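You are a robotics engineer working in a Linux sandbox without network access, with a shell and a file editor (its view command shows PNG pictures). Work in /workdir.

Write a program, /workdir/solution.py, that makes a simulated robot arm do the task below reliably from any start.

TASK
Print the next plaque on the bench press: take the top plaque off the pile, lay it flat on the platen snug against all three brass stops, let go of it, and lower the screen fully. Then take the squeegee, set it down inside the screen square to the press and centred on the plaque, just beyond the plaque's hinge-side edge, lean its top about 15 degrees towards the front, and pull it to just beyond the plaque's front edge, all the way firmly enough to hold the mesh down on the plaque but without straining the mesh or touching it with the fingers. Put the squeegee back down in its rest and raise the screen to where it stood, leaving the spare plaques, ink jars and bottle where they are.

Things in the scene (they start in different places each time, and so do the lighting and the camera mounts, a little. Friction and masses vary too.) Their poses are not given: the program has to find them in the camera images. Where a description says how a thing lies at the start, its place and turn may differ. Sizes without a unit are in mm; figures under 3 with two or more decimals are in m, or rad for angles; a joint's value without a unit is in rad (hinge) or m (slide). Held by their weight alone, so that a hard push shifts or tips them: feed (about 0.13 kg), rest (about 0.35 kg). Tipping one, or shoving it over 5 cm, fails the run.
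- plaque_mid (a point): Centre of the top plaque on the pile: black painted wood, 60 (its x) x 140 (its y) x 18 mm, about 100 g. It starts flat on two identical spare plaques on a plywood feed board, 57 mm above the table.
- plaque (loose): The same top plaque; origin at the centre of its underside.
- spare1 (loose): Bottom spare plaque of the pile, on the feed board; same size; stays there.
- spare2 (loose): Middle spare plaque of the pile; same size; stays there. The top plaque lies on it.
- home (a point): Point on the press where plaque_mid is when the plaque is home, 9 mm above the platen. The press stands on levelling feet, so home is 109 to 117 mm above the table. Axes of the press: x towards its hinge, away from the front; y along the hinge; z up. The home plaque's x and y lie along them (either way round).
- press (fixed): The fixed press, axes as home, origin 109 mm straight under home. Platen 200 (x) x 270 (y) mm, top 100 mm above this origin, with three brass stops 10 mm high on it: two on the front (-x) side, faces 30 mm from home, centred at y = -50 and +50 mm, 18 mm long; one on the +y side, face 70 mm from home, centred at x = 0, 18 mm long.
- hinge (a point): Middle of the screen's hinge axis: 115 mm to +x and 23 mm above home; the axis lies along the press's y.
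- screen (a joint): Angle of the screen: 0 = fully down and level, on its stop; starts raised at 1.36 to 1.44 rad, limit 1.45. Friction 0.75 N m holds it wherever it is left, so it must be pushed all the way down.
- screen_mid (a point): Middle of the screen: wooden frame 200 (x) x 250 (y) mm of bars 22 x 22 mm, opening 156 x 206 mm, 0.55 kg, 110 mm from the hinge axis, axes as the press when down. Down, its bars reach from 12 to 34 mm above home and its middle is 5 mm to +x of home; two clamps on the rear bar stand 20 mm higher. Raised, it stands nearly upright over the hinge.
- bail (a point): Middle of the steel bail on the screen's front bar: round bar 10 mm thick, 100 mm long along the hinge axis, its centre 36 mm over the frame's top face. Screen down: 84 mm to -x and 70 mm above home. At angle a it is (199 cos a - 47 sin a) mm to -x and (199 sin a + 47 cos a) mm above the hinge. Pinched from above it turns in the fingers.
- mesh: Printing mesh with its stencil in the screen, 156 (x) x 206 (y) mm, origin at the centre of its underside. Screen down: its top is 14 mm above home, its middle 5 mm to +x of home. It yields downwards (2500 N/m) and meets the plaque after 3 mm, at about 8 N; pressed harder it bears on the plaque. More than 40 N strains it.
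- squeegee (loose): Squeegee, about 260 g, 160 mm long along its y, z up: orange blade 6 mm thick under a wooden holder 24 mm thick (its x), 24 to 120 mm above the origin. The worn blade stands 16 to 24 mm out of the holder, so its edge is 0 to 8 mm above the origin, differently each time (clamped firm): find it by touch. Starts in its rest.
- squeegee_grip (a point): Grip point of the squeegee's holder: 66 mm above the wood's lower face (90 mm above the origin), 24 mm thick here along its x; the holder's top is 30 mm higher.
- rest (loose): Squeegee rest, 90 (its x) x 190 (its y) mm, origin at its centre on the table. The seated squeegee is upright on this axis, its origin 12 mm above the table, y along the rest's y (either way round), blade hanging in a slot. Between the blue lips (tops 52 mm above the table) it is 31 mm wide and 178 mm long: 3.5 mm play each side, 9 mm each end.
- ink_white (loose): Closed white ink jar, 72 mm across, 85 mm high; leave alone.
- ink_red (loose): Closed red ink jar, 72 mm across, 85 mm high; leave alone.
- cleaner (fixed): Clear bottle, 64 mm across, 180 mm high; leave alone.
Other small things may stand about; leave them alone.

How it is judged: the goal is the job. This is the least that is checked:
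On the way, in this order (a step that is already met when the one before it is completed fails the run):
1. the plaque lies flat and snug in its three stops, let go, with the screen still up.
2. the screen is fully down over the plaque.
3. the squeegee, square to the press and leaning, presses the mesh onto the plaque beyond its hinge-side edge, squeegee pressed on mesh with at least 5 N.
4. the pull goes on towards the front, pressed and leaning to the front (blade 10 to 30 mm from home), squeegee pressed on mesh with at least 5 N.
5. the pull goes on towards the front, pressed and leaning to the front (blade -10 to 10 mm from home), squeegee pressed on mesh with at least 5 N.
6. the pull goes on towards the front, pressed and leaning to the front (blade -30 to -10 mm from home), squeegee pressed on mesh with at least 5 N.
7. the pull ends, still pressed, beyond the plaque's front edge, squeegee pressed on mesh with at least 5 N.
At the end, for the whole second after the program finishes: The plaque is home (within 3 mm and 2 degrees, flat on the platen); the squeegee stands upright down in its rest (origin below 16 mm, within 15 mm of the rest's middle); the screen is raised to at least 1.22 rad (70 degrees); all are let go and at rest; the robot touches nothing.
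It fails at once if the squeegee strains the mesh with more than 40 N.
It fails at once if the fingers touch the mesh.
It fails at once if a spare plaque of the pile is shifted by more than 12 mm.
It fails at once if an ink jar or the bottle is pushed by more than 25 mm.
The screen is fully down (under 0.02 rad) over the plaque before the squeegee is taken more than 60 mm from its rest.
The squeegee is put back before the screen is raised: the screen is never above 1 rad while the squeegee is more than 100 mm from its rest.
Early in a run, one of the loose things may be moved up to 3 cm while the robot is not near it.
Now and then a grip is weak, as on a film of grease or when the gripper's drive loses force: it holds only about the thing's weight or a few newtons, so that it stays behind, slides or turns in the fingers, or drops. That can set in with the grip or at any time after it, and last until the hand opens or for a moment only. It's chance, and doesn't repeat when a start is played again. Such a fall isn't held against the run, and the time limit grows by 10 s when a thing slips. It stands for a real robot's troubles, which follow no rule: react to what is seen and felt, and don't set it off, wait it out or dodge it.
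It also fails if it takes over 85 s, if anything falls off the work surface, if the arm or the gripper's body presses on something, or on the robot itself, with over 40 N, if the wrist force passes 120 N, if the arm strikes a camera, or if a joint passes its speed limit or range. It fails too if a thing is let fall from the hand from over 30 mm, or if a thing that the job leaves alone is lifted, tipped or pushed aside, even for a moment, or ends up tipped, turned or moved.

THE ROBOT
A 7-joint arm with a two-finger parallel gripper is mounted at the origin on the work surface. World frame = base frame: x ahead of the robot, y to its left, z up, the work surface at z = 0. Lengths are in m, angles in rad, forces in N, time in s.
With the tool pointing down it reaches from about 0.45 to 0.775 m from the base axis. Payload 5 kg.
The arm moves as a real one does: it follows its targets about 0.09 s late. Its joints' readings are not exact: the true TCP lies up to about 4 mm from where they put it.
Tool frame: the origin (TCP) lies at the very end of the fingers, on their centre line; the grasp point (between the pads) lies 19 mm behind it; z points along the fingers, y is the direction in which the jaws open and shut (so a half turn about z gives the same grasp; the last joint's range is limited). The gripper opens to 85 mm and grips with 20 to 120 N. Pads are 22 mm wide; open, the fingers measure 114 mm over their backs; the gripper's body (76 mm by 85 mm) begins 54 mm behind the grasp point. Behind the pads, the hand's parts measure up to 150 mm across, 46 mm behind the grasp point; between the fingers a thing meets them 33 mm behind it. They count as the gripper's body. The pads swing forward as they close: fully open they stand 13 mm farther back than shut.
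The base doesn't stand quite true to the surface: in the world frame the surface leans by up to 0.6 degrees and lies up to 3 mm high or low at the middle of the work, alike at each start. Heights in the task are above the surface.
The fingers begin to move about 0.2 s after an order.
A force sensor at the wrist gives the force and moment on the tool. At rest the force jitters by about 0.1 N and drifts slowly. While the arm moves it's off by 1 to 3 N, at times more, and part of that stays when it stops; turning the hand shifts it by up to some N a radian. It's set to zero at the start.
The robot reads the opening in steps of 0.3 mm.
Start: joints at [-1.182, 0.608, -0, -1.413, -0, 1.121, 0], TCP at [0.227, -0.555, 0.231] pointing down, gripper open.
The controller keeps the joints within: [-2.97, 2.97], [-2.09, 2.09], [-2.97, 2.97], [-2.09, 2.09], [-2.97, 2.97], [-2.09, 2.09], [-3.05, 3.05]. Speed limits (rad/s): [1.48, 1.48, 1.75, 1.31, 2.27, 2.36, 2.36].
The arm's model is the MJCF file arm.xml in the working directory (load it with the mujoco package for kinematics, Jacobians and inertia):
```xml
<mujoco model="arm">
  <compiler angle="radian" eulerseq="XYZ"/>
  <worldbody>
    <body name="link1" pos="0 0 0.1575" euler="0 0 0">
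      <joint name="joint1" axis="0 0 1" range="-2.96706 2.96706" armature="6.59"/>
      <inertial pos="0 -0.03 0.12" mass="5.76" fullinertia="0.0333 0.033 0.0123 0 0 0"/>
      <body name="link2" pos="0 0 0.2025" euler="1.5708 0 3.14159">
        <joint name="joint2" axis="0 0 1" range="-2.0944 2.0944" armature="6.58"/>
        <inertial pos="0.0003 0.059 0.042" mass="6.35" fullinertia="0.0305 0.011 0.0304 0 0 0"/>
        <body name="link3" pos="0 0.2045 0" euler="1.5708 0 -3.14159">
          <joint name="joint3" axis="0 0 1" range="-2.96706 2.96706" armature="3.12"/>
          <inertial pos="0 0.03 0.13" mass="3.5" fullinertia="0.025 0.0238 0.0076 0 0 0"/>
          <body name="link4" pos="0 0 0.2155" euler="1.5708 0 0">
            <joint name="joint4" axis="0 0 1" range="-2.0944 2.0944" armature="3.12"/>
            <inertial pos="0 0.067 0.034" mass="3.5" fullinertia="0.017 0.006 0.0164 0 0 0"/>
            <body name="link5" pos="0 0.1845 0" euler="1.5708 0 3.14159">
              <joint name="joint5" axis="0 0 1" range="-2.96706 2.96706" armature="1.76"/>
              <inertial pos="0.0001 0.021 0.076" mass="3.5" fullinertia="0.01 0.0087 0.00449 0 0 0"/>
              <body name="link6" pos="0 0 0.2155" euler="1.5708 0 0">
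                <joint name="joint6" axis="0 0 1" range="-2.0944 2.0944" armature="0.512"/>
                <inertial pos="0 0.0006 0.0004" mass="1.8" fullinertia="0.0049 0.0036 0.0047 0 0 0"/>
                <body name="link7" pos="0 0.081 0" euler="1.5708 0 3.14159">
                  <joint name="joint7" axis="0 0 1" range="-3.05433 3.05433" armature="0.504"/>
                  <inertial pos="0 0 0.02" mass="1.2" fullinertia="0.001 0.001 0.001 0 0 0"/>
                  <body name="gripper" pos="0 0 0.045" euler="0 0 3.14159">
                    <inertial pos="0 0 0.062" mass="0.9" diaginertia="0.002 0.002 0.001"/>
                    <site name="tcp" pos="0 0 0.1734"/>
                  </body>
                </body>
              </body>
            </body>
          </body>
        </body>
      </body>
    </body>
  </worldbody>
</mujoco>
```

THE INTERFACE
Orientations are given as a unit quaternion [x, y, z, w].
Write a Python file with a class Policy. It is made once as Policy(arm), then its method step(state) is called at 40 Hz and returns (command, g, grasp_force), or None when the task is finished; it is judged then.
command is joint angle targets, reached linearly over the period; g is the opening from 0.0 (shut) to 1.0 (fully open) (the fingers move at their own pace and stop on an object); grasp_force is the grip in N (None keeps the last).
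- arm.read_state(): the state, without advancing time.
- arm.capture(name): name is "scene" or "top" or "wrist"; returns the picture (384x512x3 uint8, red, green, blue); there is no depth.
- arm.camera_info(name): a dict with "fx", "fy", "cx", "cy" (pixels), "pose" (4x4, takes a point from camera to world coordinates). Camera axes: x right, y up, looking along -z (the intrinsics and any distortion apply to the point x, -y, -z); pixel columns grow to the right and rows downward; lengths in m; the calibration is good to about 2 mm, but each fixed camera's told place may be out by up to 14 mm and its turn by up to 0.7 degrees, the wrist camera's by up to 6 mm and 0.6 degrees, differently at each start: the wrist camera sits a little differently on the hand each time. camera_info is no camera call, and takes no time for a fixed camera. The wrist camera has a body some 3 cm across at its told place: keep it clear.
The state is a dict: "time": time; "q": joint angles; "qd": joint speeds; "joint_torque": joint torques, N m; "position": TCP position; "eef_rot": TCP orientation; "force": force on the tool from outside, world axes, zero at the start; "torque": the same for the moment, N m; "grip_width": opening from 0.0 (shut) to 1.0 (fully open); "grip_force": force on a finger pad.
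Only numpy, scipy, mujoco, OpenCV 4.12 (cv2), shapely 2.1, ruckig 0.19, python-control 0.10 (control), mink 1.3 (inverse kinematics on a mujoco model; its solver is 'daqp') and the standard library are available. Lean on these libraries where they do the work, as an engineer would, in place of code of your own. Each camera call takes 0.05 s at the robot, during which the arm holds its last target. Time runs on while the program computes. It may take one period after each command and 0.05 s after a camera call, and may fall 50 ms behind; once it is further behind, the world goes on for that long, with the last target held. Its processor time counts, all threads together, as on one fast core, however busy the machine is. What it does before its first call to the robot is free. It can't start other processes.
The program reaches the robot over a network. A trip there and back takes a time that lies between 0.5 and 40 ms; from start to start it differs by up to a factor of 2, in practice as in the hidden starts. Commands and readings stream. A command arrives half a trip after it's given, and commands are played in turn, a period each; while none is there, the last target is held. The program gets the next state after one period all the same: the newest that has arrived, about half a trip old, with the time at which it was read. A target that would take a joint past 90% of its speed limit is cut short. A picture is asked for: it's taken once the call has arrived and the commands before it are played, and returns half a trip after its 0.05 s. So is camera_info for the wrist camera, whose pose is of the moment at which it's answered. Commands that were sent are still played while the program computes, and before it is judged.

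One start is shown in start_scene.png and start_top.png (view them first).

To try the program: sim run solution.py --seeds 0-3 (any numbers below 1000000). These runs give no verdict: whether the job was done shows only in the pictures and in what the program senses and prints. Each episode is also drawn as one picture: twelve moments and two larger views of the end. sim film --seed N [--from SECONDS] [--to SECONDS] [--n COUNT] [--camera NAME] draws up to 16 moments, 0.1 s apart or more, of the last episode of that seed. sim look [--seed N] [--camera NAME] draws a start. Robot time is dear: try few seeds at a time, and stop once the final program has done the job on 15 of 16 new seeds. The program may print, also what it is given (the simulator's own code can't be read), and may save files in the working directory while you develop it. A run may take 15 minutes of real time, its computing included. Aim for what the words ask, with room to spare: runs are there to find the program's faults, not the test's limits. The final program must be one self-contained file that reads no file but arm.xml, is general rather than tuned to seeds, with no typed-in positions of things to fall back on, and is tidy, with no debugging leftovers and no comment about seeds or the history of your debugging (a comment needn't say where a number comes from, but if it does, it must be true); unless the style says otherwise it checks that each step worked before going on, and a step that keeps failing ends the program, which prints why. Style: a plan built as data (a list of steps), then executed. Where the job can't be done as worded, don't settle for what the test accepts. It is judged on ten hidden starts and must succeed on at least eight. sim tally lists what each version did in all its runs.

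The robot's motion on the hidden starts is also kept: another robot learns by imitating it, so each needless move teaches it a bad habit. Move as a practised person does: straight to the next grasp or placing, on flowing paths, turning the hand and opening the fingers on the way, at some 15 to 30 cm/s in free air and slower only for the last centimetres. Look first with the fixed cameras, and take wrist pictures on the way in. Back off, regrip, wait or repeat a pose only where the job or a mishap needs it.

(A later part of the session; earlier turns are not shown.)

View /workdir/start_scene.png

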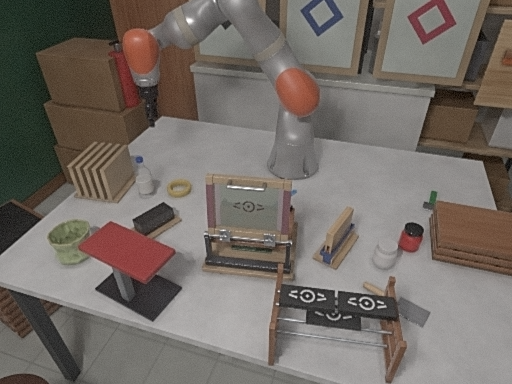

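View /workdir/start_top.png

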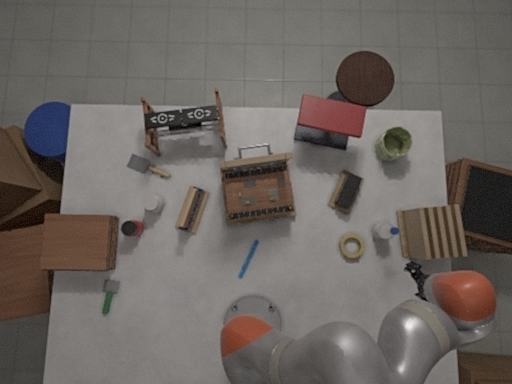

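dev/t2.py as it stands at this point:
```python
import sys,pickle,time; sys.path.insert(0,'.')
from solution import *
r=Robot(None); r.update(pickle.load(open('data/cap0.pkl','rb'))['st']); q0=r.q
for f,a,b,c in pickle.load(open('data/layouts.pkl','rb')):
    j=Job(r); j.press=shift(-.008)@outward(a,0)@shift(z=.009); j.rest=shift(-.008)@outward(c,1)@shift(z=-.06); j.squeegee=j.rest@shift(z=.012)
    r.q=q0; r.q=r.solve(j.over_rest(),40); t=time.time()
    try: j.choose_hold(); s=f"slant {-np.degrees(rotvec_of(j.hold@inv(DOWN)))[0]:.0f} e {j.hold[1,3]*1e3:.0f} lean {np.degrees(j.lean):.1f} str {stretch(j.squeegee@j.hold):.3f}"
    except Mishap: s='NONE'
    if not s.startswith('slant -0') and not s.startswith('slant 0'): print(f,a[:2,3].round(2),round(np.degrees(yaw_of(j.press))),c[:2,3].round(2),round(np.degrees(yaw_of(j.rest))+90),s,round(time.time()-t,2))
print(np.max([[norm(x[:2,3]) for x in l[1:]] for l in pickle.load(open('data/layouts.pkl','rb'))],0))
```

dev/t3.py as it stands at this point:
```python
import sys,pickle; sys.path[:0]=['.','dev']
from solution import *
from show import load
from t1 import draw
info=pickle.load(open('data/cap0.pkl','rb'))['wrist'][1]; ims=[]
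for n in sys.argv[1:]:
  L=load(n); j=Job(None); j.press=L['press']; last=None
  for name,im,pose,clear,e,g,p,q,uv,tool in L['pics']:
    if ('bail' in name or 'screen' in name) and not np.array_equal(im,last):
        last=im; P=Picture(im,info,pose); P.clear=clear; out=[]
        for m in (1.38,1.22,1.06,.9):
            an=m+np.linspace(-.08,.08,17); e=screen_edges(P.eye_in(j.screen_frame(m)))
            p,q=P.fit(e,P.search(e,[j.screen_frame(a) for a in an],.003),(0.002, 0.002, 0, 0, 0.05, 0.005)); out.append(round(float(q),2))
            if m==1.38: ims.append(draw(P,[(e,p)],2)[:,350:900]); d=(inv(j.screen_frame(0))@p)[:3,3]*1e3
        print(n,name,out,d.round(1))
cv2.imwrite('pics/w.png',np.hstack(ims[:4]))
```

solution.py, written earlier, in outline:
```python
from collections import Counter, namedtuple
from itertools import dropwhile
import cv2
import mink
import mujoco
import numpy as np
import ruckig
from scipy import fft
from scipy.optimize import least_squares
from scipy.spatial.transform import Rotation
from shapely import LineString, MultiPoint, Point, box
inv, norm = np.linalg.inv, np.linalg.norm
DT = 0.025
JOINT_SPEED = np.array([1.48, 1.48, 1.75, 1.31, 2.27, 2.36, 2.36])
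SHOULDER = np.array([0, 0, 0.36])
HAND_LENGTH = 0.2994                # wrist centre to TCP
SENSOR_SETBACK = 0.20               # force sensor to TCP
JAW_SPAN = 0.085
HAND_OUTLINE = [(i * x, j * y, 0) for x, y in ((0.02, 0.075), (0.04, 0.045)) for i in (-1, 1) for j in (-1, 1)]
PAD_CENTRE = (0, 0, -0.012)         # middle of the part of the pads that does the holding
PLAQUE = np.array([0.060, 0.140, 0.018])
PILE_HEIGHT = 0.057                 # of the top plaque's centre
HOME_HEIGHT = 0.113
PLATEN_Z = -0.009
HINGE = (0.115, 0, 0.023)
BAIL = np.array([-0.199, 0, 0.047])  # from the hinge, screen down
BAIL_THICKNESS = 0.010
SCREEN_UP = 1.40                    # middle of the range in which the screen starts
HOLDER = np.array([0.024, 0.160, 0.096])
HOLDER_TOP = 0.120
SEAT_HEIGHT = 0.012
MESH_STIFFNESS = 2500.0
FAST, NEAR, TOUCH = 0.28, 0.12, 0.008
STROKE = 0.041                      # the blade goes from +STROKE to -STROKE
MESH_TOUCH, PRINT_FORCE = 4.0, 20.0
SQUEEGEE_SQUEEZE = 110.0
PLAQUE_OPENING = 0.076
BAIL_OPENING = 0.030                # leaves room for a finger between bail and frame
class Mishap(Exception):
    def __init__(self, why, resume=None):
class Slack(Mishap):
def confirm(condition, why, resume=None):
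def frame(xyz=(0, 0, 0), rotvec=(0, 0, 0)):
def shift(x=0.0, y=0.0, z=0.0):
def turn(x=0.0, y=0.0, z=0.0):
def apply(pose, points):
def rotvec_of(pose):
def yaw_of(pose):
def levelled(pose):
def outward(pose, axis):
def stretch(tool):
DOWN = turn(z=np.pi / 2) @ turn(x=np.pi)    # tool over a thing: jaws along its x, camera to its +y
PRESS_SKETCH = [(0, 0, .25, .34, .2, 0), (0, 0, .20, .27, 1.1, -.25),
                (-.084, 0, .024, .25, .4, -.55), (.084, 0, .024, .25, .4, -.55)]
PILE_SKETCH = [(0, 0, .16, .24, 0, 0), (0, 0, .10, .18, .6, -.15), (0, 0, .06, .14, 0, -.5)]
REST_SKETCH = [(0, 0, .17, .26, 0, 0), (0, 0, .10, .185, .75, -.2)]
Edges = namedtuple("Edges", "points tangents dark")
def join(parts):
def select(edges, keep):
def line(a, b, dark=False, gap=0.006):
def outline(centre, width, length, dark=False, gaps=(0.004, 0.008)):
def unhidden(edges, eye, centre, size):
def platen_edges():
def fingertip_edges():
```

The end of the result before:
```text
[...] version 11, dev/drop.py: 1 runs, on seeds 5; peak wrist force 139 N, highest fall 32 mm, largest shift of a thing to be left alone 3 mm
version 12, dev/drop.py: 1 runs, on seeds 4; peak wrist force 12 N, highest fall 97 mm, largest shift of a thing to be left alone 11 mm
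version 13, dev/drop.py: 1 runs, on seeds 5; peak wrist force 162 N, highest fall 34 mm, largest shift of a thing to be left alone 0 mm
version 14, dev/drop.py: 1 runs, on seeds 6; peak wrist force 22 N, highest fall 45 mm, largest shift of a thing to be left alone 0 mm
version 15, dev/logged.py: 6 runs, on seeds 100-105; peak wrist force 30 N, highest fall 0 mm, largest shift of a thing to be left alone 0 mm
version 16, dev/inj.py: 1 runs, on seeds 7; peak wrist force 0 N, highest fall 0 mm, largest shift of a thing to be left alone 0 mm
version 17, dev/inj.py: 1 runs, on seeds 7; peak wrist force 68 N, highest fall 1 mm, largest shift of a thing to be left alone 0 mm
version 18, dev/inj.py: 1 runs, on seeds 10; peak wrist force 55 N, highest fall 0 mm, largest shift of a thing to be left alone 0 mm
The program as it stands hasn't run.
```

```bash
cd /workdir; sed -n 330,620p solution.py
```

```bash
cd /workdir; sed -n 620,885p solution.py
```

```bash
cd /workdir; python dev/t2.py
```

```text
            return guess @ frame(*(change @ basis).reshape(2, 3))

        def misses(change):
            return ((self.project(apply(posed(change), edges.points)) - found) * normals).sum(1)

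        def costs(change, scale):
            miss = misses(change)[usable]       # Cauchy loss on the edge points, square loss on the guess
            return np.r_[np.sign(miss) * scale * np.sqrt(np.log1p((miss / scale) ** 2)), change]

        for radius in radii:
            pixels, normals = self.trace(edges, posed(change))
            steps = np.arange(-radius, radius + 0.1, 0.25)[:, None]
            contrast = self.contrast(pixels + steps[..., None] * normals, normals, dark, 0.7)
            peak = steps[(contrast * np.exp(-0.5 * (steps / radius) ** 2)).argmax(0), 0]
            if innermost:
                crests = (contrast[:-1] > 0.13) & (contrast[:-1] > contrast[1:])
                peak = np.where(crests.any(0), steps[crests.argmax(0), 0], peak)
            weight = contrast ** 4 * (abs(steps - peak) <= 1.5) + 1e-12
            found = pixels + normals * ((weight * steps).sum(0) / weight.sum(0))[:, None]
            in_view = self.sample(self.clear, pixels + steps[[0, -1], None] * normals).all(0)
            usable = in_view & (contrast.max(0) > 0.06)
            change = least_squares(costs, change, args=(radius / 4,), max_nfev=6).x
        return posed(change), (usable & (abs(misses(change)) < 1.2)).sum() / max(in_view.sum(), 20)

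    def locate(self, edges, guess, reach, swing, spread, rise=0.0):
        """Search within `reach`, a turn of `swing` and a height of `rise` about a guess, then fit."""
        turns = np.linspace(-swing, swing, 1 + 2 * round(swing / 0.04))
        heights = np.unique([-rise, 0, rise]) * 2 / 3
        rough = self.rank(edges, [guess @ frame((0, 0, z), (0, 0, a)) for a in turns for z in heights], reach)
        close = [pose @ frame((0, 0, z), (0, 0, a)) for _, pose in rough[:4] for a in (-0.014, 0, 0.014) for z in heights / 3]
        return self.fit(edges, self.search(edges, close, 0.002, 0.001, 1.2), spread)

    def in_hand(self, edges, guess, pivot, turns):
        """Locate a held thing that may have slid down, or turned by one of `turns` about its point `pivot`."""
        edges, guess = edges._replace(points=edges.points - pivot), guess @ shift(*pivot)
        trials = [guess @ frame((0, 0, z), (angle, 0, 0)) for angle in turns for z in np.arange(-14, 3) * 0.002]
        starts = [self.search(edges, poses, (0.0005, 0.004), 0.0005, 1.2) for poses in ([guess], trials)]
        finds = [self.fit(edges, start, (0.001, 0.003, 0.002, 0.008, 0, 0.01), radii=(3, 2)) for start in starts]
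        still, slipped = (self.rank(edges, [pose], blur=0.7)[0][0] for pose, _ in finds)
        thing, share = finds[int(slipped > 1.1 * still)]
        return thing @ shift(*-pivot), share


# ---------------------------------------------------------------- motion

def profile(distance, angle, speed):
    """Smooth progress from 0 to 1: (function of time, duration, time taken to gather speed)."""
    request, course = ruckig.InputParameter(1), ruckig.Trajectory(1)
    request.target_position = [1.0]
    request.max_velocity, request.max_acceleration, request.max_jerk = (
        [1 / max(distance / linear, angle / angular, 1e-4)]
        for linear, angular in ((speed, 1.45), (0.9, 4.0), (7.0, 30.0)))
    ruckig.Ruckig(1).calculate(request, course)
    return (lambda t: course.at_time(np.clip(t, 0, course.duration))[0][0],
            course.duration, sum(course.profiles[0][0].t[:3]))


class Robot:
    """Cartesian moves, touch and the wrist camera. Moves are generators of commands."""

    def __init__(self, arm):
        model = mujoco.MjModel.from_xml_path("arm.xml")
        self.arm = arm
        self.joints = mink.Configuration(model)
        self.tcp_task = mink.FrameTask("tcp", "site", position_cost=1.0, orientation_cost=0.08)
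        self.elbow_task = mink.PostureTask(model, cost=0.002 * np.eye(7)[2])
        self.elbow_task.set_target(np.zeros(7))
        self.limits = [mink.ConfigurationLimit(model, min_distance_from_limits=0.012)]
        self.state = self.q = self.goal = self.mount = self.lens = None
        self.opening, self.squeeze = JAW_SPAN, 40.0
        self.free_force = np.zeros(3)       # the force reading just before the last grip or touch

    def update(self, state):
        self.state = state
        if self.q is None:
            self.q, self.goal = np.array(state["q"]), self.tool

    @property
    def tool(self):
        return frame(self.state["position"], Rotation.from_quat(self.state["eef_rot"]).as_rotvec())

    @property
    def force(self):
        return np.array(self.state["force"])

    @property
    def moment(self):
        return np.array(self.state["torque"])

    @property
    def width(self):
        return self.state["grip_width"] * JAW_SPAN

    @property
    def slack(self):
        return self.state["grip_force"] < 0.4 * self.squeeze

    def solve(self, pose, rounds=2):
        self.joints.update(self.q)
        self.tcp_task.set_target(mink.SE3.from_matrix(pose))
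        for _ in range(rounds):
            change = mink.solve_ik(self.joints, [self.tcp_task, self.elbow_task], 1.0, "daqp",
                                   damping=1e-6, limits=self.limits)
            self.joints.integrate_inplace(change, min(1.0, 0.4 / (abs(change).max() + 1e-9)))
        return self.joints.q.copy()

    def reaches(self, pose):
        """Whether the arm can take a pose, with the wrist neither straight nor at its limit."""
        q = self.solve(pose, rounds=12)
        return norm(self.tcp_task.compute_error(self.joints)) < 0.003 and 0.25 < q[5] < 2.05

    def command(self):
        return self.q, self.opening / JAW_SPAN, self.squeeze

    def wait(self, seconds, until=lambda: False):
        for _ in range(round(seconds / DT)):
            if until():
                return
            yield self.command()

    def follow(self, path, duration, until=lambda t: False):
        """Track path(t), slowing its clock where a joint would run fast. True if `until` ended it.
        If `until` raises a Mishap, the arm brakes along the path before that is passed on."""
        t, rate, mishap = 0.0, 1.0, None
        while t < duration and rate > 0:
            t += rate * DT
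            self.goal = path(t)
            change = self.solve(self.goal) - self.q
            load = max(abs(change / (JOINT_SPEED * DT)).max(), 1e-6)
            self.q = self.q + change * min(1.0, 0.85 / load)
            rate = rate - 0.2 if mishap else np.clip(rate * 0.72 / load, 0.1, min(1.0, rate + 0.05))
            yield self.command()
            try:
                if not mishap and until(t):
                    return True
            except Mishap as raised:
                mishap = raised
        if mishap:
            raise mishap
        return False

    def route(self, legs):
        """A path through legs (pose, speed), each begun while the one before is slowing down.
        Returns the path and the time at which each leg ends."""
        start, pieces, ends, braking = self.goal, [], [0.0], 0.0
        for before, (pose, speed) in zip([start] + [leg[0] for leg in legs], legs):
            offset, rotvec = pose[:3, 3] - before[:3, 3], rotvec_of(pose @ inv(before))
            progress, duration, ramp = profile(norm(offset), norm(rotvec * (2, 2, 1)), speed)
            begin = ends[-1] - min(braking, ramp)
            pieces.append((begin, progress, offset, rotvec))
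            ends.append(begin + duration)
            braking = ramp

        def path(t):
            pose = start.copy()
            for begin, progress, offset, rotvec in pieces:
                share = progress(t - begin)
                pose[:3, 3] += share * offset
                pose[:3, :3] = turn(*share * rotvec)[:3, :3] @ pose[:3, :3]
            return pose
        return path, ends

    def move(self, *legs, watch=lambda: None):
        """Move through free air. `watch` is called every period and may raise a Mishap."""
        path, ends = self.route(legs)
        if (yield from self.follow(path, ends[-1], lambda t: watch() or (t > 0.3 and norm(self.force) > 25))):
            back = shift(*0.005 * self.force / norm(self.force)) @ self.tool
            yield from self.follow(lambda t: back, 0.1)
            raise Mishap("the hand ran into something")

    def touch(self, *legs, force, watch, from_contact=False):
        """Move through legs until `force` opposes the last one, and stop there. True if it did."""
        path, ends = self.route(legs)
        direction = legs[-1][0][:3, 3] - (legs[-2][0] if legs[1:] else self.goal)[:3, 3]
        direction /= norm(direction)
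        first = self.force

        def felt(t):
            watch()
            if t < ends[-2] and not from_contact:
                self.free_force = 0.8 * self.free_force + 0.2 * np.clip(self.force, first - 2, first + 2)
                return (first - self.force) @ direction > force + 8
            return t > 0.2 and (self.free_force - self.force) @ direction > force

        touched = yield from self.follow(path, ends[-1] + 0.15, felt)
        if touched:
            self.halt(direction)
        return touched

    def halt(self, direction):
        """Take back the lead that the target has over the arm in a direction."""
        self.goal = shift(*direction * ((self.tool - self.goal)[:3, 3] @ direction)) @ self.goal
        self.q = self.solve(self.goal)

    def grip(self, thickness, squeeze):
        """Close the fingers; True if they take firm hold of something of that thickness."""
        self.opening, self.squeeze = 0.0, squeeze
        widths = []

        def stopped():
            widths.append(self.width)
            return len(widths) > 3 and abs(widths[-4] - self.width) < 0.0004 and self.width < thickness + 0.004
        yield from self.wait(0.2)
        self.free_force = self.force
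        yield from self.wait(1.5, stopped)
        return self.holds(thickness) and not self.slack

    def holds(self, thickness):
        return abs(self.width - thickness) < 0.004

    def release(self, opening):
        clear = min(self.width + 0.008, opening - 0.001)
        self.opening = opening
        yield from self.wait(1.0, lambda: self.width > clear)

    def calibrate(self):
        """Find where the wrist camera sits on the hand from its view of the open fingers."""
        image, self.lens = self.arm.capture("wrist"), self.arm.camera_info("wrist")
        told = inv(self.tool) @ self.lens["pose"]
        picture, edges = Picture(image, self.lens, told), fingertip_edges()
        guess = picture.search(edges, [shift(z=z) for z in (-0.006, -0.002, 0.002, 0.006)], 0.011, 0.001)
        error, share = picture.fit(edges, guess, (0.005, 0.005, 0.005, 0, 0, 0.01))
        self.mount = inv(error) @ told
        return share > 0.6

    def look(self):
        """A wrist picture from where the last move ended, with the hand left out."""
        yield from self.wait(0.3, lambda: norm((self.tool - self.goal)[:3, 3]) < 0.0006)
        image = self.arm.capture("wrist")
        yield self.command()
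        picture = Picture(image, self.lens, self.tool @ self.mount)
        for side in (-1, 1):
            finger = self.tool @ shift(y=side * self.width / 2, z=-0.013 * (self.width / JAW_SPAN) ** 2.5)
            picture.ignore(finger @ shift(y=side * 0.006, z=-0.019), (0.024, 0.015, 0.040))
            picture.ignore(finger @ shift(y=side * 0.015, z=-0.052), (0.040, 0.034, 0.030))
        picture.ignore(self.tool @ shift(z=-0.085), (0.029, 0.080, 0.020))
        return picture


# ---------------------------------------------------------------- the job

PLAQUE_GRIP = shift(z=-0.008) @ DOWN    # the fingertips stay above the plaque's underside

# Ways to hold the squeegee, plainest first: (slant of the hand along the holder, distance from its
# middle, lean in the pull), in degrees and mm. On a press close to the robot only a slanted hand
# keeps the wrist far enough from the shoulder for the elbow's range.
SQUEEGEE_HOLDS = [(0, 0, 15), (10, 0, 15), (20, 0, 15), (30, 0, 15), (30, 0, 13.5), (30, 25, 13.5),
                  (35, 45, 13.5), (35, 45, 12), (42, 48, 12), (50, 50, 12), (56, 52, 12)]


def squeegee_grip(slant, offset):
    """The tool in the squeegee's frame: high on the holder, so that the fingers pass over the bail."""
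    return shift(y=offset, z=HOLDER_TOP - 0.015) @ turn(x=-slant) @ DOWN @ shift(z=0.015)


def off_centre(hold):
    """Whether a thing held like this would be turned by its own weight in a weak grip."""
    return abs(apply(hold, PAD_CENTRE)[1]) > 0.015


def fit_plaque(picture, guess, tilt):
    """Fit a plaque's top face, inside whatever sticks out below it. The score, up to 1, is high
    for a whole outline round a plain, colourless face."""
    spread = (0.005, 0.005, 0.008, tilt, tilt, 0.05)
    pose, _ = picture.fit(PLAQUE_EDGES, guess, np.multiply(spread, (1, 1, 1, 0, 0, 1)))
    pose, share = picture.fit(PLAQUE_EDGES, pose, spread, (12, 8, 4, 2.5), innermost=True)
    in_view = picture.in_view(picture.trace(PLAQUE_EDGES, pose)[0]).mean()
    pattern = picture.rank(PLAQUE_FACE, [pose])[0][0]
    colour = abs(picture.warmth(apply(pose, PLAQUE_FACE.points))).sum() / len(PLAQUE_FACE.points)
    return pose, share * in_view - 1.5 * pattern - colour


class Job:
    """What is known about the bench, and the actions that the plan is made of."""

    def __init__(self, robot):
        self.robot = robot
        self.press = self.plaque = self.pile = self.rest = self.squeegee = None     # poses
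        self.press_found = self.slackened = False
        self.last_held = None                   # the tool's pose when it last had something in its fingers
        self.screen, self.screen_stood = SCREEN_UP, None                            # angles
        self.plaque_way = self.bail_way = self.squeegee_way = None      # no turn or a half turn on the press
        self.hold = self.chosen_hold = None     # the tool in the frame of the thing it holds
        self.lean = None
        self.blade = 0.0                        # height of the blade's edge in the squeegee's frame
        self.unloaded = None                    # force and moment readings with the blade off the mesh

    def holding(self, thickness, what, resume, near=None):
        """A watch on the grip. While the tool is still over the pose `near`, a slack grip counts too."""
        def watch():
            confirm(self.robot.width > thickness - 0.004, f"the {what} slipped from the fingers", resume)
```

```text
            confirm(self.robot.width > thickness - 0.004, f"the {what} slipped from the fingers", resume)
            if self.robot.state["grip_force"] > 0.5:
                self.last_held = self.robot.tool
            self.slackened |= self.robot.slack
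            if self.robot.slack and near is not None and norm((self.robot.goal - near)[:2, 3]) < 0.03:
                raise Slack(f"the grip on the {what} went slack", resume)
        return watch

    def carry(self, start, legs, thickness, what, resume):
        """Lift a thing and carry it through legs. If the grip goes slack as it rises, it is lowered
        to `start` instead; the result is then False."""
        robot = self.robot
        try:
            yield from robot.move(*legs, watch=self.holding(thickness, what, resume, near=start))
            return True
        except Slack:
            if not robot.slack:     # it has come back while the arm was braking
                onward = list(dropwhile(lambda leg: leg[0][2, 3] < robot.goal[2, 3] - 0.002, legs))
                return (yield from self.carry(start, onward, thickness, what, resume))
            yield from robot.touch((shift(z=0.6 * (robot.goal - start)[2, 3] + 0.001) @ start, NEAR), (start, 0.05),
                                   force=10.0, watch=self.holding(thickness, what, resume))
            return False

    def check_hold(self, picture, edges, tolerance):
        """See how a thing sits between the pads. If it has slid or turned, amend the hold and return False."""
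        tool = self.robot.tool
        pivot = apply(self.hold, PAD_CENTRE)
        turns = np.sign(pivot[1]) * np.arange(0, 0.7, 0.02) if off_centre(self.hold) else [0]
        thing, share = picture.in_hand(edges, tool @ inv(self.hold), pivot, turns)
        change = self.hold @ inv(tool) @ thing
        slide, angle = (apply(change, pivot) - pivot) * (0, 1, 1), rotvec_of(change)[0]
        turned = abs(angle) > 0.07
        moved = share > 0.5 and (turned or norm(slide) > tolerance)
        if moved:
            self.hold = inv(frame(pivot + slide, (angle * turned, 0, 0)) @ shift(*-pivot)) @ self.hold
        return not moved

    def survey(self):
        arm = self.robot.arm
        info = arm.camera_info("top")
        picture = Picture(arm.capture("top"), info, info["pose"])
        confirm(self.robot.calibrate(), "the wrist camera does not show the fingertips")
        press, press_score = picture.spot(PRESS_SKETCH, HOME_HEIGHT + PLATEN_Z)
        pile, pile_score = picture.spot(PILE_SKETCH, PILE_HEIGHT, [(press, 0.17)])
        rest, rest_score = picture.spot(REST_SKETCH, 0.06, [(press, 0.17), (pile, 0.12)])
        confirm(min(press_score, pile_score, rest_score) > 0.4, "press, pile and rest are not all in view")
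        self.press = outward(press, 0) @ shift(z=-PLATEN_Z)
        self.plaque = self.pile = outward(pile, 1)
        self.rest = outward(rest, 1) @ shift(z=-0.06)
        self.plaque_way = turn(z=np.pi * ((inv(self.press) @ pile)[1, 3] < 0))
        yield self.robot.command()

    def past_screen(self, start, end):
        """Legs from start to end that pass in front of the raised screen, high enough for the elbow."""
        a, b = ((inv(self.press) @ pose)[:3, 3] for pose in (start, end))
        corners = []
        for x, y, _ in (a, b):
            near_side = box(-0.05, 0.1 * np.sign(y), 0.3, 0.22 * np.sign(y))
            if abs(y) > 0.15 and x > -0.05 and LineString([a, b]).intersects(near_side):
                corners.append((-0.06, np.clip(y, -0.2, 0.2), max(a[2], b[2])))
        points = apply(self.press, [a, *corners, b])
        if LineString(points).distance(Point(0, 0)) < 0.4 and a[1] * b[1] < -0.15 ** 2:
            points = points if corners else np.linspace(*points, 3)
            radius = LineString(points).distance(Point(0, 0))
            points[1:-1, 2] = np.maximum(points[1:-1, 2], SHOULDER[2] - HAND_LENGTH + np.sqrt(0.42 ** 2 - radius ** 2))
        shares = np.cumsum(norm(np.diff(points, axis=0), axis=1) + 1e-6)
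        rotvec = rotvec_of(end @ inv(start))
        return [(frame(point, rotvec * share / shares[-1]) @ turn(*rotvec_of(start)), FAST)
                for point, share in zip(points[1:], shares)]

    # -- plaque

    def is_spare(self, plaque):
        offset = (plaque - self.pile)[:3, 3]
        return norm(offset[:2]) < 0.02 and offset[2] < -PLAQUE[2] / 2

    def seek_fallen_plaque(self):
        """Look down on where the plaque was last held: it may lie on the table, the pile or the platen."""
        robot = self.robot
        x, y = self.last_held[:2, 3]
        view = shift(z=0.25 - self.last_held[2, 3]) @ self.last_held @ shift(x=0.01)
        self.last_held = shift(*0.4 * (self.pile - view)[:2, 3]) @ view      # where to look next, if need be
        yield from robot.move((view, FAST))
        picture = yield from robot.look()
        finds = []
        for z in (PLAQUE[2] / 2, self.pile[2, 3], self.press[2, 3]):
            trials = [frame((x, y, z), (0, 0, yaw)) for yaw in np.arange(0, np.pi, 0.1)]
            for _, guess in picture.rank(PLAQUE_EDGES, trials, 0.13, 0.006)[:8]:
                finds.append(fit_plaque(picture, guess, tilt=0.05))
        plaque, score = max(finds, key=lambda find: find[1] - self.is_spare(find[0]))
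        confirm(score > 0.45 and not self.is_spare(plaque), "the fallen plaque is not seen lying flat")
        self.plaque = outward(levelled(plaque), 1)
        if plaque[2, 3] > 0.09 and self.plaque[:3, 1] @ (self.press @ self.plaque_way)[:3, 1] < 0:
            self.plaque = self.plaque @ turn(z=np.pi)

    def find_plaque(self):
        robot, untouched = self.robot, self.hold is None
        robot.opening = JAW_SPAN
        if self.plaque is None or not untouched and norm((self.last_held - self.plaque)[:3, 3]) > 0.05:
            yield from self.seek_fallen_plaque()
        view = self.plaque @ shift(y=0.012, z=max(0.115, 0.16 - self.plaque[2, 3])) @ DOWN
        yield from robot.move(*self.past_screen(robot.goal, view))
        picture = yield from robot.look()
        trials = [self.plaque @ turn(z=angle) for angle in np.arange(-6, 7) * 0.04]
        guess = picture.search(PLAQUE_EDGES, trials, 0.057 if untouched else 0.015)
        plaque, score = fit_plaque(picture, guess, tilt=0 if untouched else 0.05)
        if score > 0.1:
            self.plaque = levelled(plaque)
        if untouched:
            self.pile = self.plaque
        elif self.is_spare(plaque):
            self.plaque = None
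        confirm(score > 0.35 and self.plaque is not None, "the plaque's outline is not clear")

    def hold_for_fallen_plaque(self):
        """The hold nearest the plaque's middle at which the hand stays clear of the platen's rim."""
        for offset in (0, -0.025, 0.025, -0.05, 0.05):
            hold = shift(y=offset) @ PLAQUE_GRIP
            hand = MultiPoint(apply(inv(self.press) @ self.plaque @ hold, HAND_OUTLINE)).convex_hull
            if self.plaque[2, 3] > 0.09 or not hand.intersects(box(-0.1, -0.135, 0.1, 0.135)):
                return hold
        raise Mishap("it lies too close beside the press for the hand")

    def grip_plaque(self):
        robot, fallen = self.robot, norm((self.plaque - self.pile)[:3, 3]) > 0.02
        self.hold = self.hold_for_fallen_plaque() if fallen else PLAQUE_GRIP
        self.last_held = grip = self.plaque @ self.hold
        robot.opening = PLAQUE_OPENING
        yield from robot.move((shift(z=0.03) @ grip, NEAR if fallen else FAST), (grip, 0.05 if fallen else NEAR))
        if not (yield from robot.grip(PLAQUE[0], 35.0)):
            missed = not robot.holds(PLAQUE[0])
            yield from robot.release(PLAQUE_OPENING)
            raise Mishap("the fingers have no firm hold", "find the plaque" if missed else None)

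    def carry_plaque(self):
        robot = self.robot
        view = self.press @ shift(-0.015, 0, 0.062) @ self.plaque_way @ shift(y=0.045) @ self.hold
        lifted = shift(z=(view - robot.goal)[2, 3]) @ robot.goal
        legs = [(lifted, FAST), *self.past_screen(lifted, view)]
        if self.press_found and norm((self.plaque - self.press)[:3, 3]) < 0.04:
            legs = [(shift(z=0.02) @ robot.goal, NEAR)]
        if not (yield from self.carry(robot.goal, legs, PLAQUE[0], "plaque", "find the plaque")):
            yield from robot.release(JAW_SPAN)
            raise Mishap("the grip went slack", "find the plaque")

    def find_press(self):
        robot = self.robot
        picture = yield from robot.look()
        self.holding(PLAQUE[0], "plaque", "find the plaque")()
        self.check_hold(picture, PLAQUE_EDGES, 0.001)
        if self.press_found:
            return
        picture.ignore(robot.tool @ inv(self.hold), PLAQUE + 0.004)
        spread = (0.01, 0.01, 0.005, 0.005, 0.005, 0.1)
        press, share = picture.locate(PLATEN_EDGES, self.press, 0.039, 0.08, spread, rise=0.01)
        if share < 0.62:
            press, share = picture.locate(PLATEN_EDGES, press @ turn(z=0.02), 0.03, 0.08, spread, rise=0.01)
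        confirm(share > 0.55, "the platen's markings are not clear")
        press, _ = picture.fit(RULER_EDGES, levelled(press), spread)
        self.rest = shift(*(press - self.press)[:2, 3]) @ self.rest     # the top camera's error
        self.press, self.press_found = levelled(press), True

    def seat_plaque(self):
        """Touch the platen beside the stops, then slide to the front stops and on to the side stop."""
        robot, (x, y, z) = self.robot, self.press[:3, :3].T
        beside = self.press @ shift(0.005, -0.005) @ self.plaque_way @ self.hold
        watch = self.holding(PLAQUE[0], "plaque", "find the plaque")
        yield from robot.touch((shift(z=0.02) @ beside, FAST), (shift(z=0.006) @ beside, 0.06),
                               (shift(z=-0.006) @ beside, TOUCH), force=3.0, watch=watch)
        for ease, slide in ((0.0007 * z, -0.010 * x), (0.0001 * x, 0.012 * y)):
            eased = shift(*ease) @ robot.goal
            yield from robot.touch((eased, NEAR), (shift(*slide) @ eased, 0.012),
                                   force=5.0, watch=watch, from_contact=True)
        yield from robot.release(PLAQUE_OPENING)

    def check_plaque(self):
        """Rise from the plaque and see that it lies in the stops."""
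        robot = self.robot
        yield from robot.move((shift(z=0.02) @ robot.goal, NEAR),
                              (self.press @ shift(-0.005, 0, 0.09) @ self.plaque_way @ shift(y=0.02) @ DOWN, FAST))
        picture = yield from robot.look()
        press, press_share = picture.fit(RULER_EDGES, self.press, (0.005, 0.005, 0.005, 0.01, 0.01, 0.02))
        spread = (0.005, 0.005, 0.002, 0.01, 0.01, 0.05)
        plaque, share = picture.fit(PLAQUE_EDGES, press, spread)
        if share < 0.8:
            plaque, share = max((plaque, share), picture.locate(PLAQUE_EDGES, press, 0.03, 0.15, spread),
                                key=lambda find: find[1])
        confirm(min(share, press_share) > 0.6, "the plaque is not seen on the platen", "find the plaque")
        self.press, self.plaque = levelled(press), levelled(plaque) @ self.plaque_way
        error = inv(press) @ plaque
        confirm(norm(error[:2, 3]) < 0.0023 and error[2, 3] < 0.0045 and abs(yaw_of(error)) < 0.02,
                "it is not snug in its stops", "grip the plaque")
        print(f"Plaque seen {1000 * norm(error[:2, 3]):.1f} mm and {np.degrees(abs(yaw_of(error))):.1f} degrees from home.")

    # -- screen

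    def screen_frame(self, angle):
        return self.press @ frame(HINGE, (0, angle, 0))

    def at_bail(self, angle, above=0.0, lean=0.0):
        """The tool pinching the bail, or above it, with its top leant towards the hinge."""
        bail = apply(frame(HINGE, (0, angle, 0)), BAIL)
        return self.press @ frame(bail, (0, lean, 0)) @ shift(z=above - 0.016) @ self.bail_way @ DOWN

    def bail_lean(self, angle, above=0.0):
        """The least lean that puts the bail in comfortable reach."""
        return next((lean for lean in sorted(np.arange(-0.3, 0.5, 0.02), key=abs)
                     if 0.43 < stretch(self.at_bail(angle, above, lean)) < 0.775), 0.0)

    def over_bail(self):
        return self.at_bail(self.screen, 0.055, self.bail_lean(self.screen, 0.055))

    def see_screen(self, doubt):
        """Measure the screen's angle, which is within `doubt` of what it is thought to be."""
        picture = yield from self.robot.look()

        def likeness(angle):
            """High where the front bar shows sharp edges and an even wood colour, and the bail is grey."""
            pose = self.screen_frame(angle)
            edges, face = front_bar(picture.eye_in(pose))
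            edges = select(edges, picture.in_view(picture.trace(edges, pose)[0]))
            wood, steel = picture.warmth(apply(pose, face)), picture.warmth(apply(pose, BAIL_POINTS))
            if min(len(edges.points), len(wood), len(steel)) < 4:
                return -1.0
            sharpness = picture.rank(edges, [pose], blur=1.2)[0][0]
            return sharpness + min(wood.mean(), 0.22) - 2 * (wood.std() + abs(steel).mean())

        angles = np.arange(max(self.screen - doubt, -0.02), min(self.screen + doubt, 1.462), 0.005)
        scores = np.array([likeness(angle) for angle in angles]) - 0.2 * abs(angles - self.screen)
        confirm(scores.max() > 0.2, "the screen's front bar is not clear")
        self.screen = angles[scores.argmax()]

    def find_bail(self):
        self.bail_way, self.robot.opening = self.plaque_way, BAIL_OPENING
        legs = [(self.over_bail(), FAST)]
        if self.robot.goal[2, 3] < self.press[2, 3] + 0.2:
            legs.insert(0, (self.press @ shift(-0.005, 0, 0.27) @ self.bail_way @ DOWN, FAST))
        yield from self.robot.move(*legs)
        yield from self.see_screen(0.07)
        self.screen_stood = min(self.screen, 1.43)

    def leave_bail(self):
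        """Let go, rise from the bail and see where the screen stands."""
        yield from self.robot.release(BAIL_OPENING)
        yield from self.robot.move((self.over_bail(), 0.2))
        yield from self.see_screen(0.35)

    def grip_bail(self):
        robot, lean = self.robot, self.bail_lean(self.screen)
        robot.opening = BAIL_OPENING
        yield from robot.move((self.at_bail(self.screen, 0.045, lean), FAST), (self.at_bail(self.screen, 0, lean), NEAR))
        confirm((yield from robot.grip(BAIL_THICKNESS, 25.0)), "the fingers have no firm hold")

    def swing(self, target, onto_stop=False):
        """Take the bail round the hinge, giving way across its path. True if the stop was felt."""
        robot, start, radius = self.robot, self.screen, norm(BAIL)
        leans = self.bail_lean(start), self.bail_lean(target)
        progress, duration, _ = profile(abs(target - start) * radius, 0, 0.17)
        unloaded, give = robot.force, np.zeros(2)

        def path(t):
            nonlocal give
            creep = onto_stop * max(0, t - duration + 0.1) * 0.011 / radius
            self.screen = start + (target - start) * progress(t) - creep
            across = self.screen_frame(self.screen)[:3, :3] @ np.c_[BAIL / radius, (0, 1, 0)]
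            strain = (robot.force - robot.free_force) @ across
```

```text
data/cap3.pkl [ 0.54 -0.04] 5 [0.53 0.19] 5 slant -10 e 3 lean 15.0 str 0.512 0.0
data/cap8.pkl [0.51 0.04] 5 [ 0.44 -0.29] -10 slant 30 e -7 lean 13.5 str 0.653 0.01
data/cap9.pkl [ 0.53 -0.1 ] 5 [ 0.51 -0.39] -15 slant -10 e 3 lean 15.0 str 0.592 0.01
data/cap11.pkl [0.41 0.08] -10 [ 0.43 -0.32] 5 slant -30 e -18 lean 13.5 str 0.422 0.01
data/looks/12.pkl [0.5 0.1] -5 [0.49 0.32] 5 slant -20 e 5 lean 15.0 str 0.500 0.0
data/looks/14.pkl [0.53 0.01] 10 [ 0.5  -0.25] -15 slant -10 e 3 lean 15.0 str 0.509 0.0
data/looks/15.pkl [0.52 0.01] -10 [ 0.55 -0.38] 15 slant -20 e 5 lean 15.0 str 0.605 0.0
data/looks/17.pkl [ 0.53 -0.03] -5 [ 0.53 -0.32] 5 slant -20 e 5 lean 15.0 str 0.540 0.0
data/looks/18.pkl [ 0.44 -0.05] -10 [ 0.4  -0.37] 10 slant -42 e -38 lean 12.0 str 0.444 0.01
data/looks/20.pkl [ 0.5  -0.02] 0 [ 0.53 -0.39] -10 slant -30 e -18 lean 13.5 str 0.507 0.01
data/looks/23.pkl [0.49 0.04] -10 [0.54 0.28] -5 slant -30 e 7 lean 15.0 str 0.489 0.01
data/looks/24.pkl [0.52 0.1 ] 0 [0.38 0.4 ] -5 slant -10 e 3 lean 15.0 str 0.518 0.0
data/looks/27.pkl [0.48 0.09] -5 [0.49 0.36] -10 slant -30 e 7 lean 15.0 str 0.516 0.0
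data/looks/29.pkl [ 0.43 -0.01] -5 [0.38 0.34] 5 NONE 0.01
data/looks/32.pkl [ 0.5  -0.02] -5 [ 0.43 -0.29] 0 slant 30 e 18 lean 13.5 str 0.652 0.01
data/looks/34.pkl [0.46 0.06] 5 [ 0.57 -0.29] 10 slant -35 e -36 lean 12.0 str 0.486 0.01
data/looks/37.pkl [0.48 0.07] 5 [0.38 0.39] -5 slant -30 e -18 lean 13.5 str 0.453 0.01
data/looks/38.pkl [ 0.5  -0.13] 5 [ 0.36 -0.35] -15 slant -10 e 3 lean 15.0 str 0.454 0.0
data/looks/39.pkl [ 0.46 -0.08] -5 [ 0.54 -0.33] 5 slant -35 e -36 lean 13.5 str 0.476 0.01
data/looks/41.pkl [0.48 0.08] 5 [ 0.44 -0.2 ] 15 slant 30 e 18 lean 13.5 str 0.613 0.01
data/looks/43.pkl [ 0.52 -0.07] 5 [0.57 0.23] 10 slant -10 e 3 lean 15.0 str 0.560 0.0
data/looks/44.pkl [ 0.48 -0.04] 10 [0.36 0.38] -5 slant -30 e 7 lean 15.0 str 0.443 0.01
data/looks/46.pkl [ 0.49 -0.01] 5 [0.6  0.26] 0 slant -30 e 7 lean 13.5 str 0.519 0.01
data/looks/47.pkl [ 0.51 -0.01] -10 [0.46 0.39] 10 slant -20 e 5 lean 15.0 str 0.518 0.0
data/looks/49.pkl [0.5  0.06] 5 [0.4  0.36] 5 slant -30 e 7 lean 13.5 str 0.426 0.01
data/looks/52.pkl [0.46 0.02] -10 [0.49 0.3 ] 0 slant -30 e -18 lean 13.5 str 0.436 0.01
data/looks/54.pkl [0.48 0.01] 0 [ 0.5  -0.28] 10 slant -35 e -36 lean 13.5 str 0.431 0.01
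data/looks/58.pkl [ 0.46 -0.04] -5 [ 0.53 -0.36] -10 slant -42 e -38 lean 12.0 str 0.429 0.01
data/looks/60.pkl [0.52 0.02] 10 [0.4  0.28] -15 slant -20 e 5 lean 15.0 str 0.422 0.0
data/looks/61.pkl [0.53 0.02] 5 [ 0.38 -0.23] 5 slant 20 e -5 lean 15.0 str 0.519 0.0
data/looks/65.pkl [ 0.46 -0.07] -5 [ 0.36 -0.29] -15 slant 35 e 36 lean 13.5 str 0.653 0.01
data/looks/66.pkl [ 0.49 -0.05] 5 [ 0.4  -0.34] 0 slant -30 e 7 lean 15.0 str 0.421 0.01
data/looks/67.pkl [ 0.46 -0.04] -5 [0.4  0.23] -20 slant 42 e 38 lean 12.0 str 0.631 0.01
data/looks/70.pkl [ 0.45 -0.04] 10 [0.59 0.26] -10 slant -30 e -18 lean 13.5 str 0.510 0.01
[0.59475709 0.67563304 0.68231371]
```

```bash
cd /workdir; cat > dev/t3.py <<'E'
import sys,pickle,time; sys.path.insert(0,'.')
import solution
from solution import *
r=Robot(None); r.update(pickle.load(open('data/cap0.pkl','rb'))['st']); q0=r.q
L=pickle.load(open('data/layouts.pkl','rb')); rng=np.random.default_rng(0); base=list(SQUEEGEE_HOLDS)
bad=[];n=0;C=Counter()
for rep in range(15):
  for f,a,b,c in L:
    j=Job(r); j.press=shift(*rng.normal(0,.012,2))@outward(a,0)@shift(z=.009)@turn(z=rng.normal(0,.04)); j.rest=shift(*rng.normal(0,.02,2))@outward(c,1)@shift(z=-.06)@turn(z=rng.normal(0,.08)); j.squeegee=j.rest@shift(z=.012)
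    r.q=q0; r.q=r.solve(j.over_rest(),40); n+=1
    try: j.choose_hold(); C[round(np.degrees(j.lean),1)]+=1
    except Mishap: bad.append((f,j,r.q))
print(n,len(bad),C)
ok={}
for f,j,q in bad:
    r.q=q; S=[]
    for s in range(20,64,4):
      for o in (0,25,45,52):
        for l in (12,):
          solution.SQUEEGEE_HOLDS=[(s,o,l)]
          try: j.choose_hold(); S.append((s,o,l))
          except Mishap: pass
    print(f,j.press[:2,3].round(3),round(np.degrees(yaw_of(j.press))),j.rest[:2,3].round(2),S)
E
python dev/t3.py
```

```text
1065 9 Counter({np.float64(15.0): 853, np.float64(13.5): 154, np.float64(12.0): 49})
data/looks/58.pkl [ 0.447 -0.029] -3 [ 0.53 -0.35] []
data/looks/58.pkl [ 0.482 -0.048] -3 [ 0.55 -0.38] [(20, 45, 12), (20, 52, 12), (24, 25, 12), (24, 45, 12), (24, 52, 12), (28, 25, 12)]
data/looks/29.pkl [0.401 0.005] 0 [0.36 0.39] []
data/looks/58.pkl [ 0.457 -0.043] -9 [ 0.52 -0.39] []
data/looks/29.pkl [0.425 0.006] -2 [0.36 0.33] [(44, 45, 12), (44, 52, 12), (48, 45, 12), (48, 52, 12), (52, 25, 12)]
data/looks/58.pkl [ 0.447 -0.047] -5 [ 0.53 -0.36] []
data/looks/65.pkl [ 0.442 -0.065] -6 [ 0.38 -0.33] [(36, 52, 12), (40, 45, 12), (40, 52, 12)]
data/looks/29.pkl [ 0.418 -0.011] -5 [0.39 0.38] []
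data/looks/58.pkl [ 0.443 -0.02 ] -6 [ 0.5  -0.33] []
```

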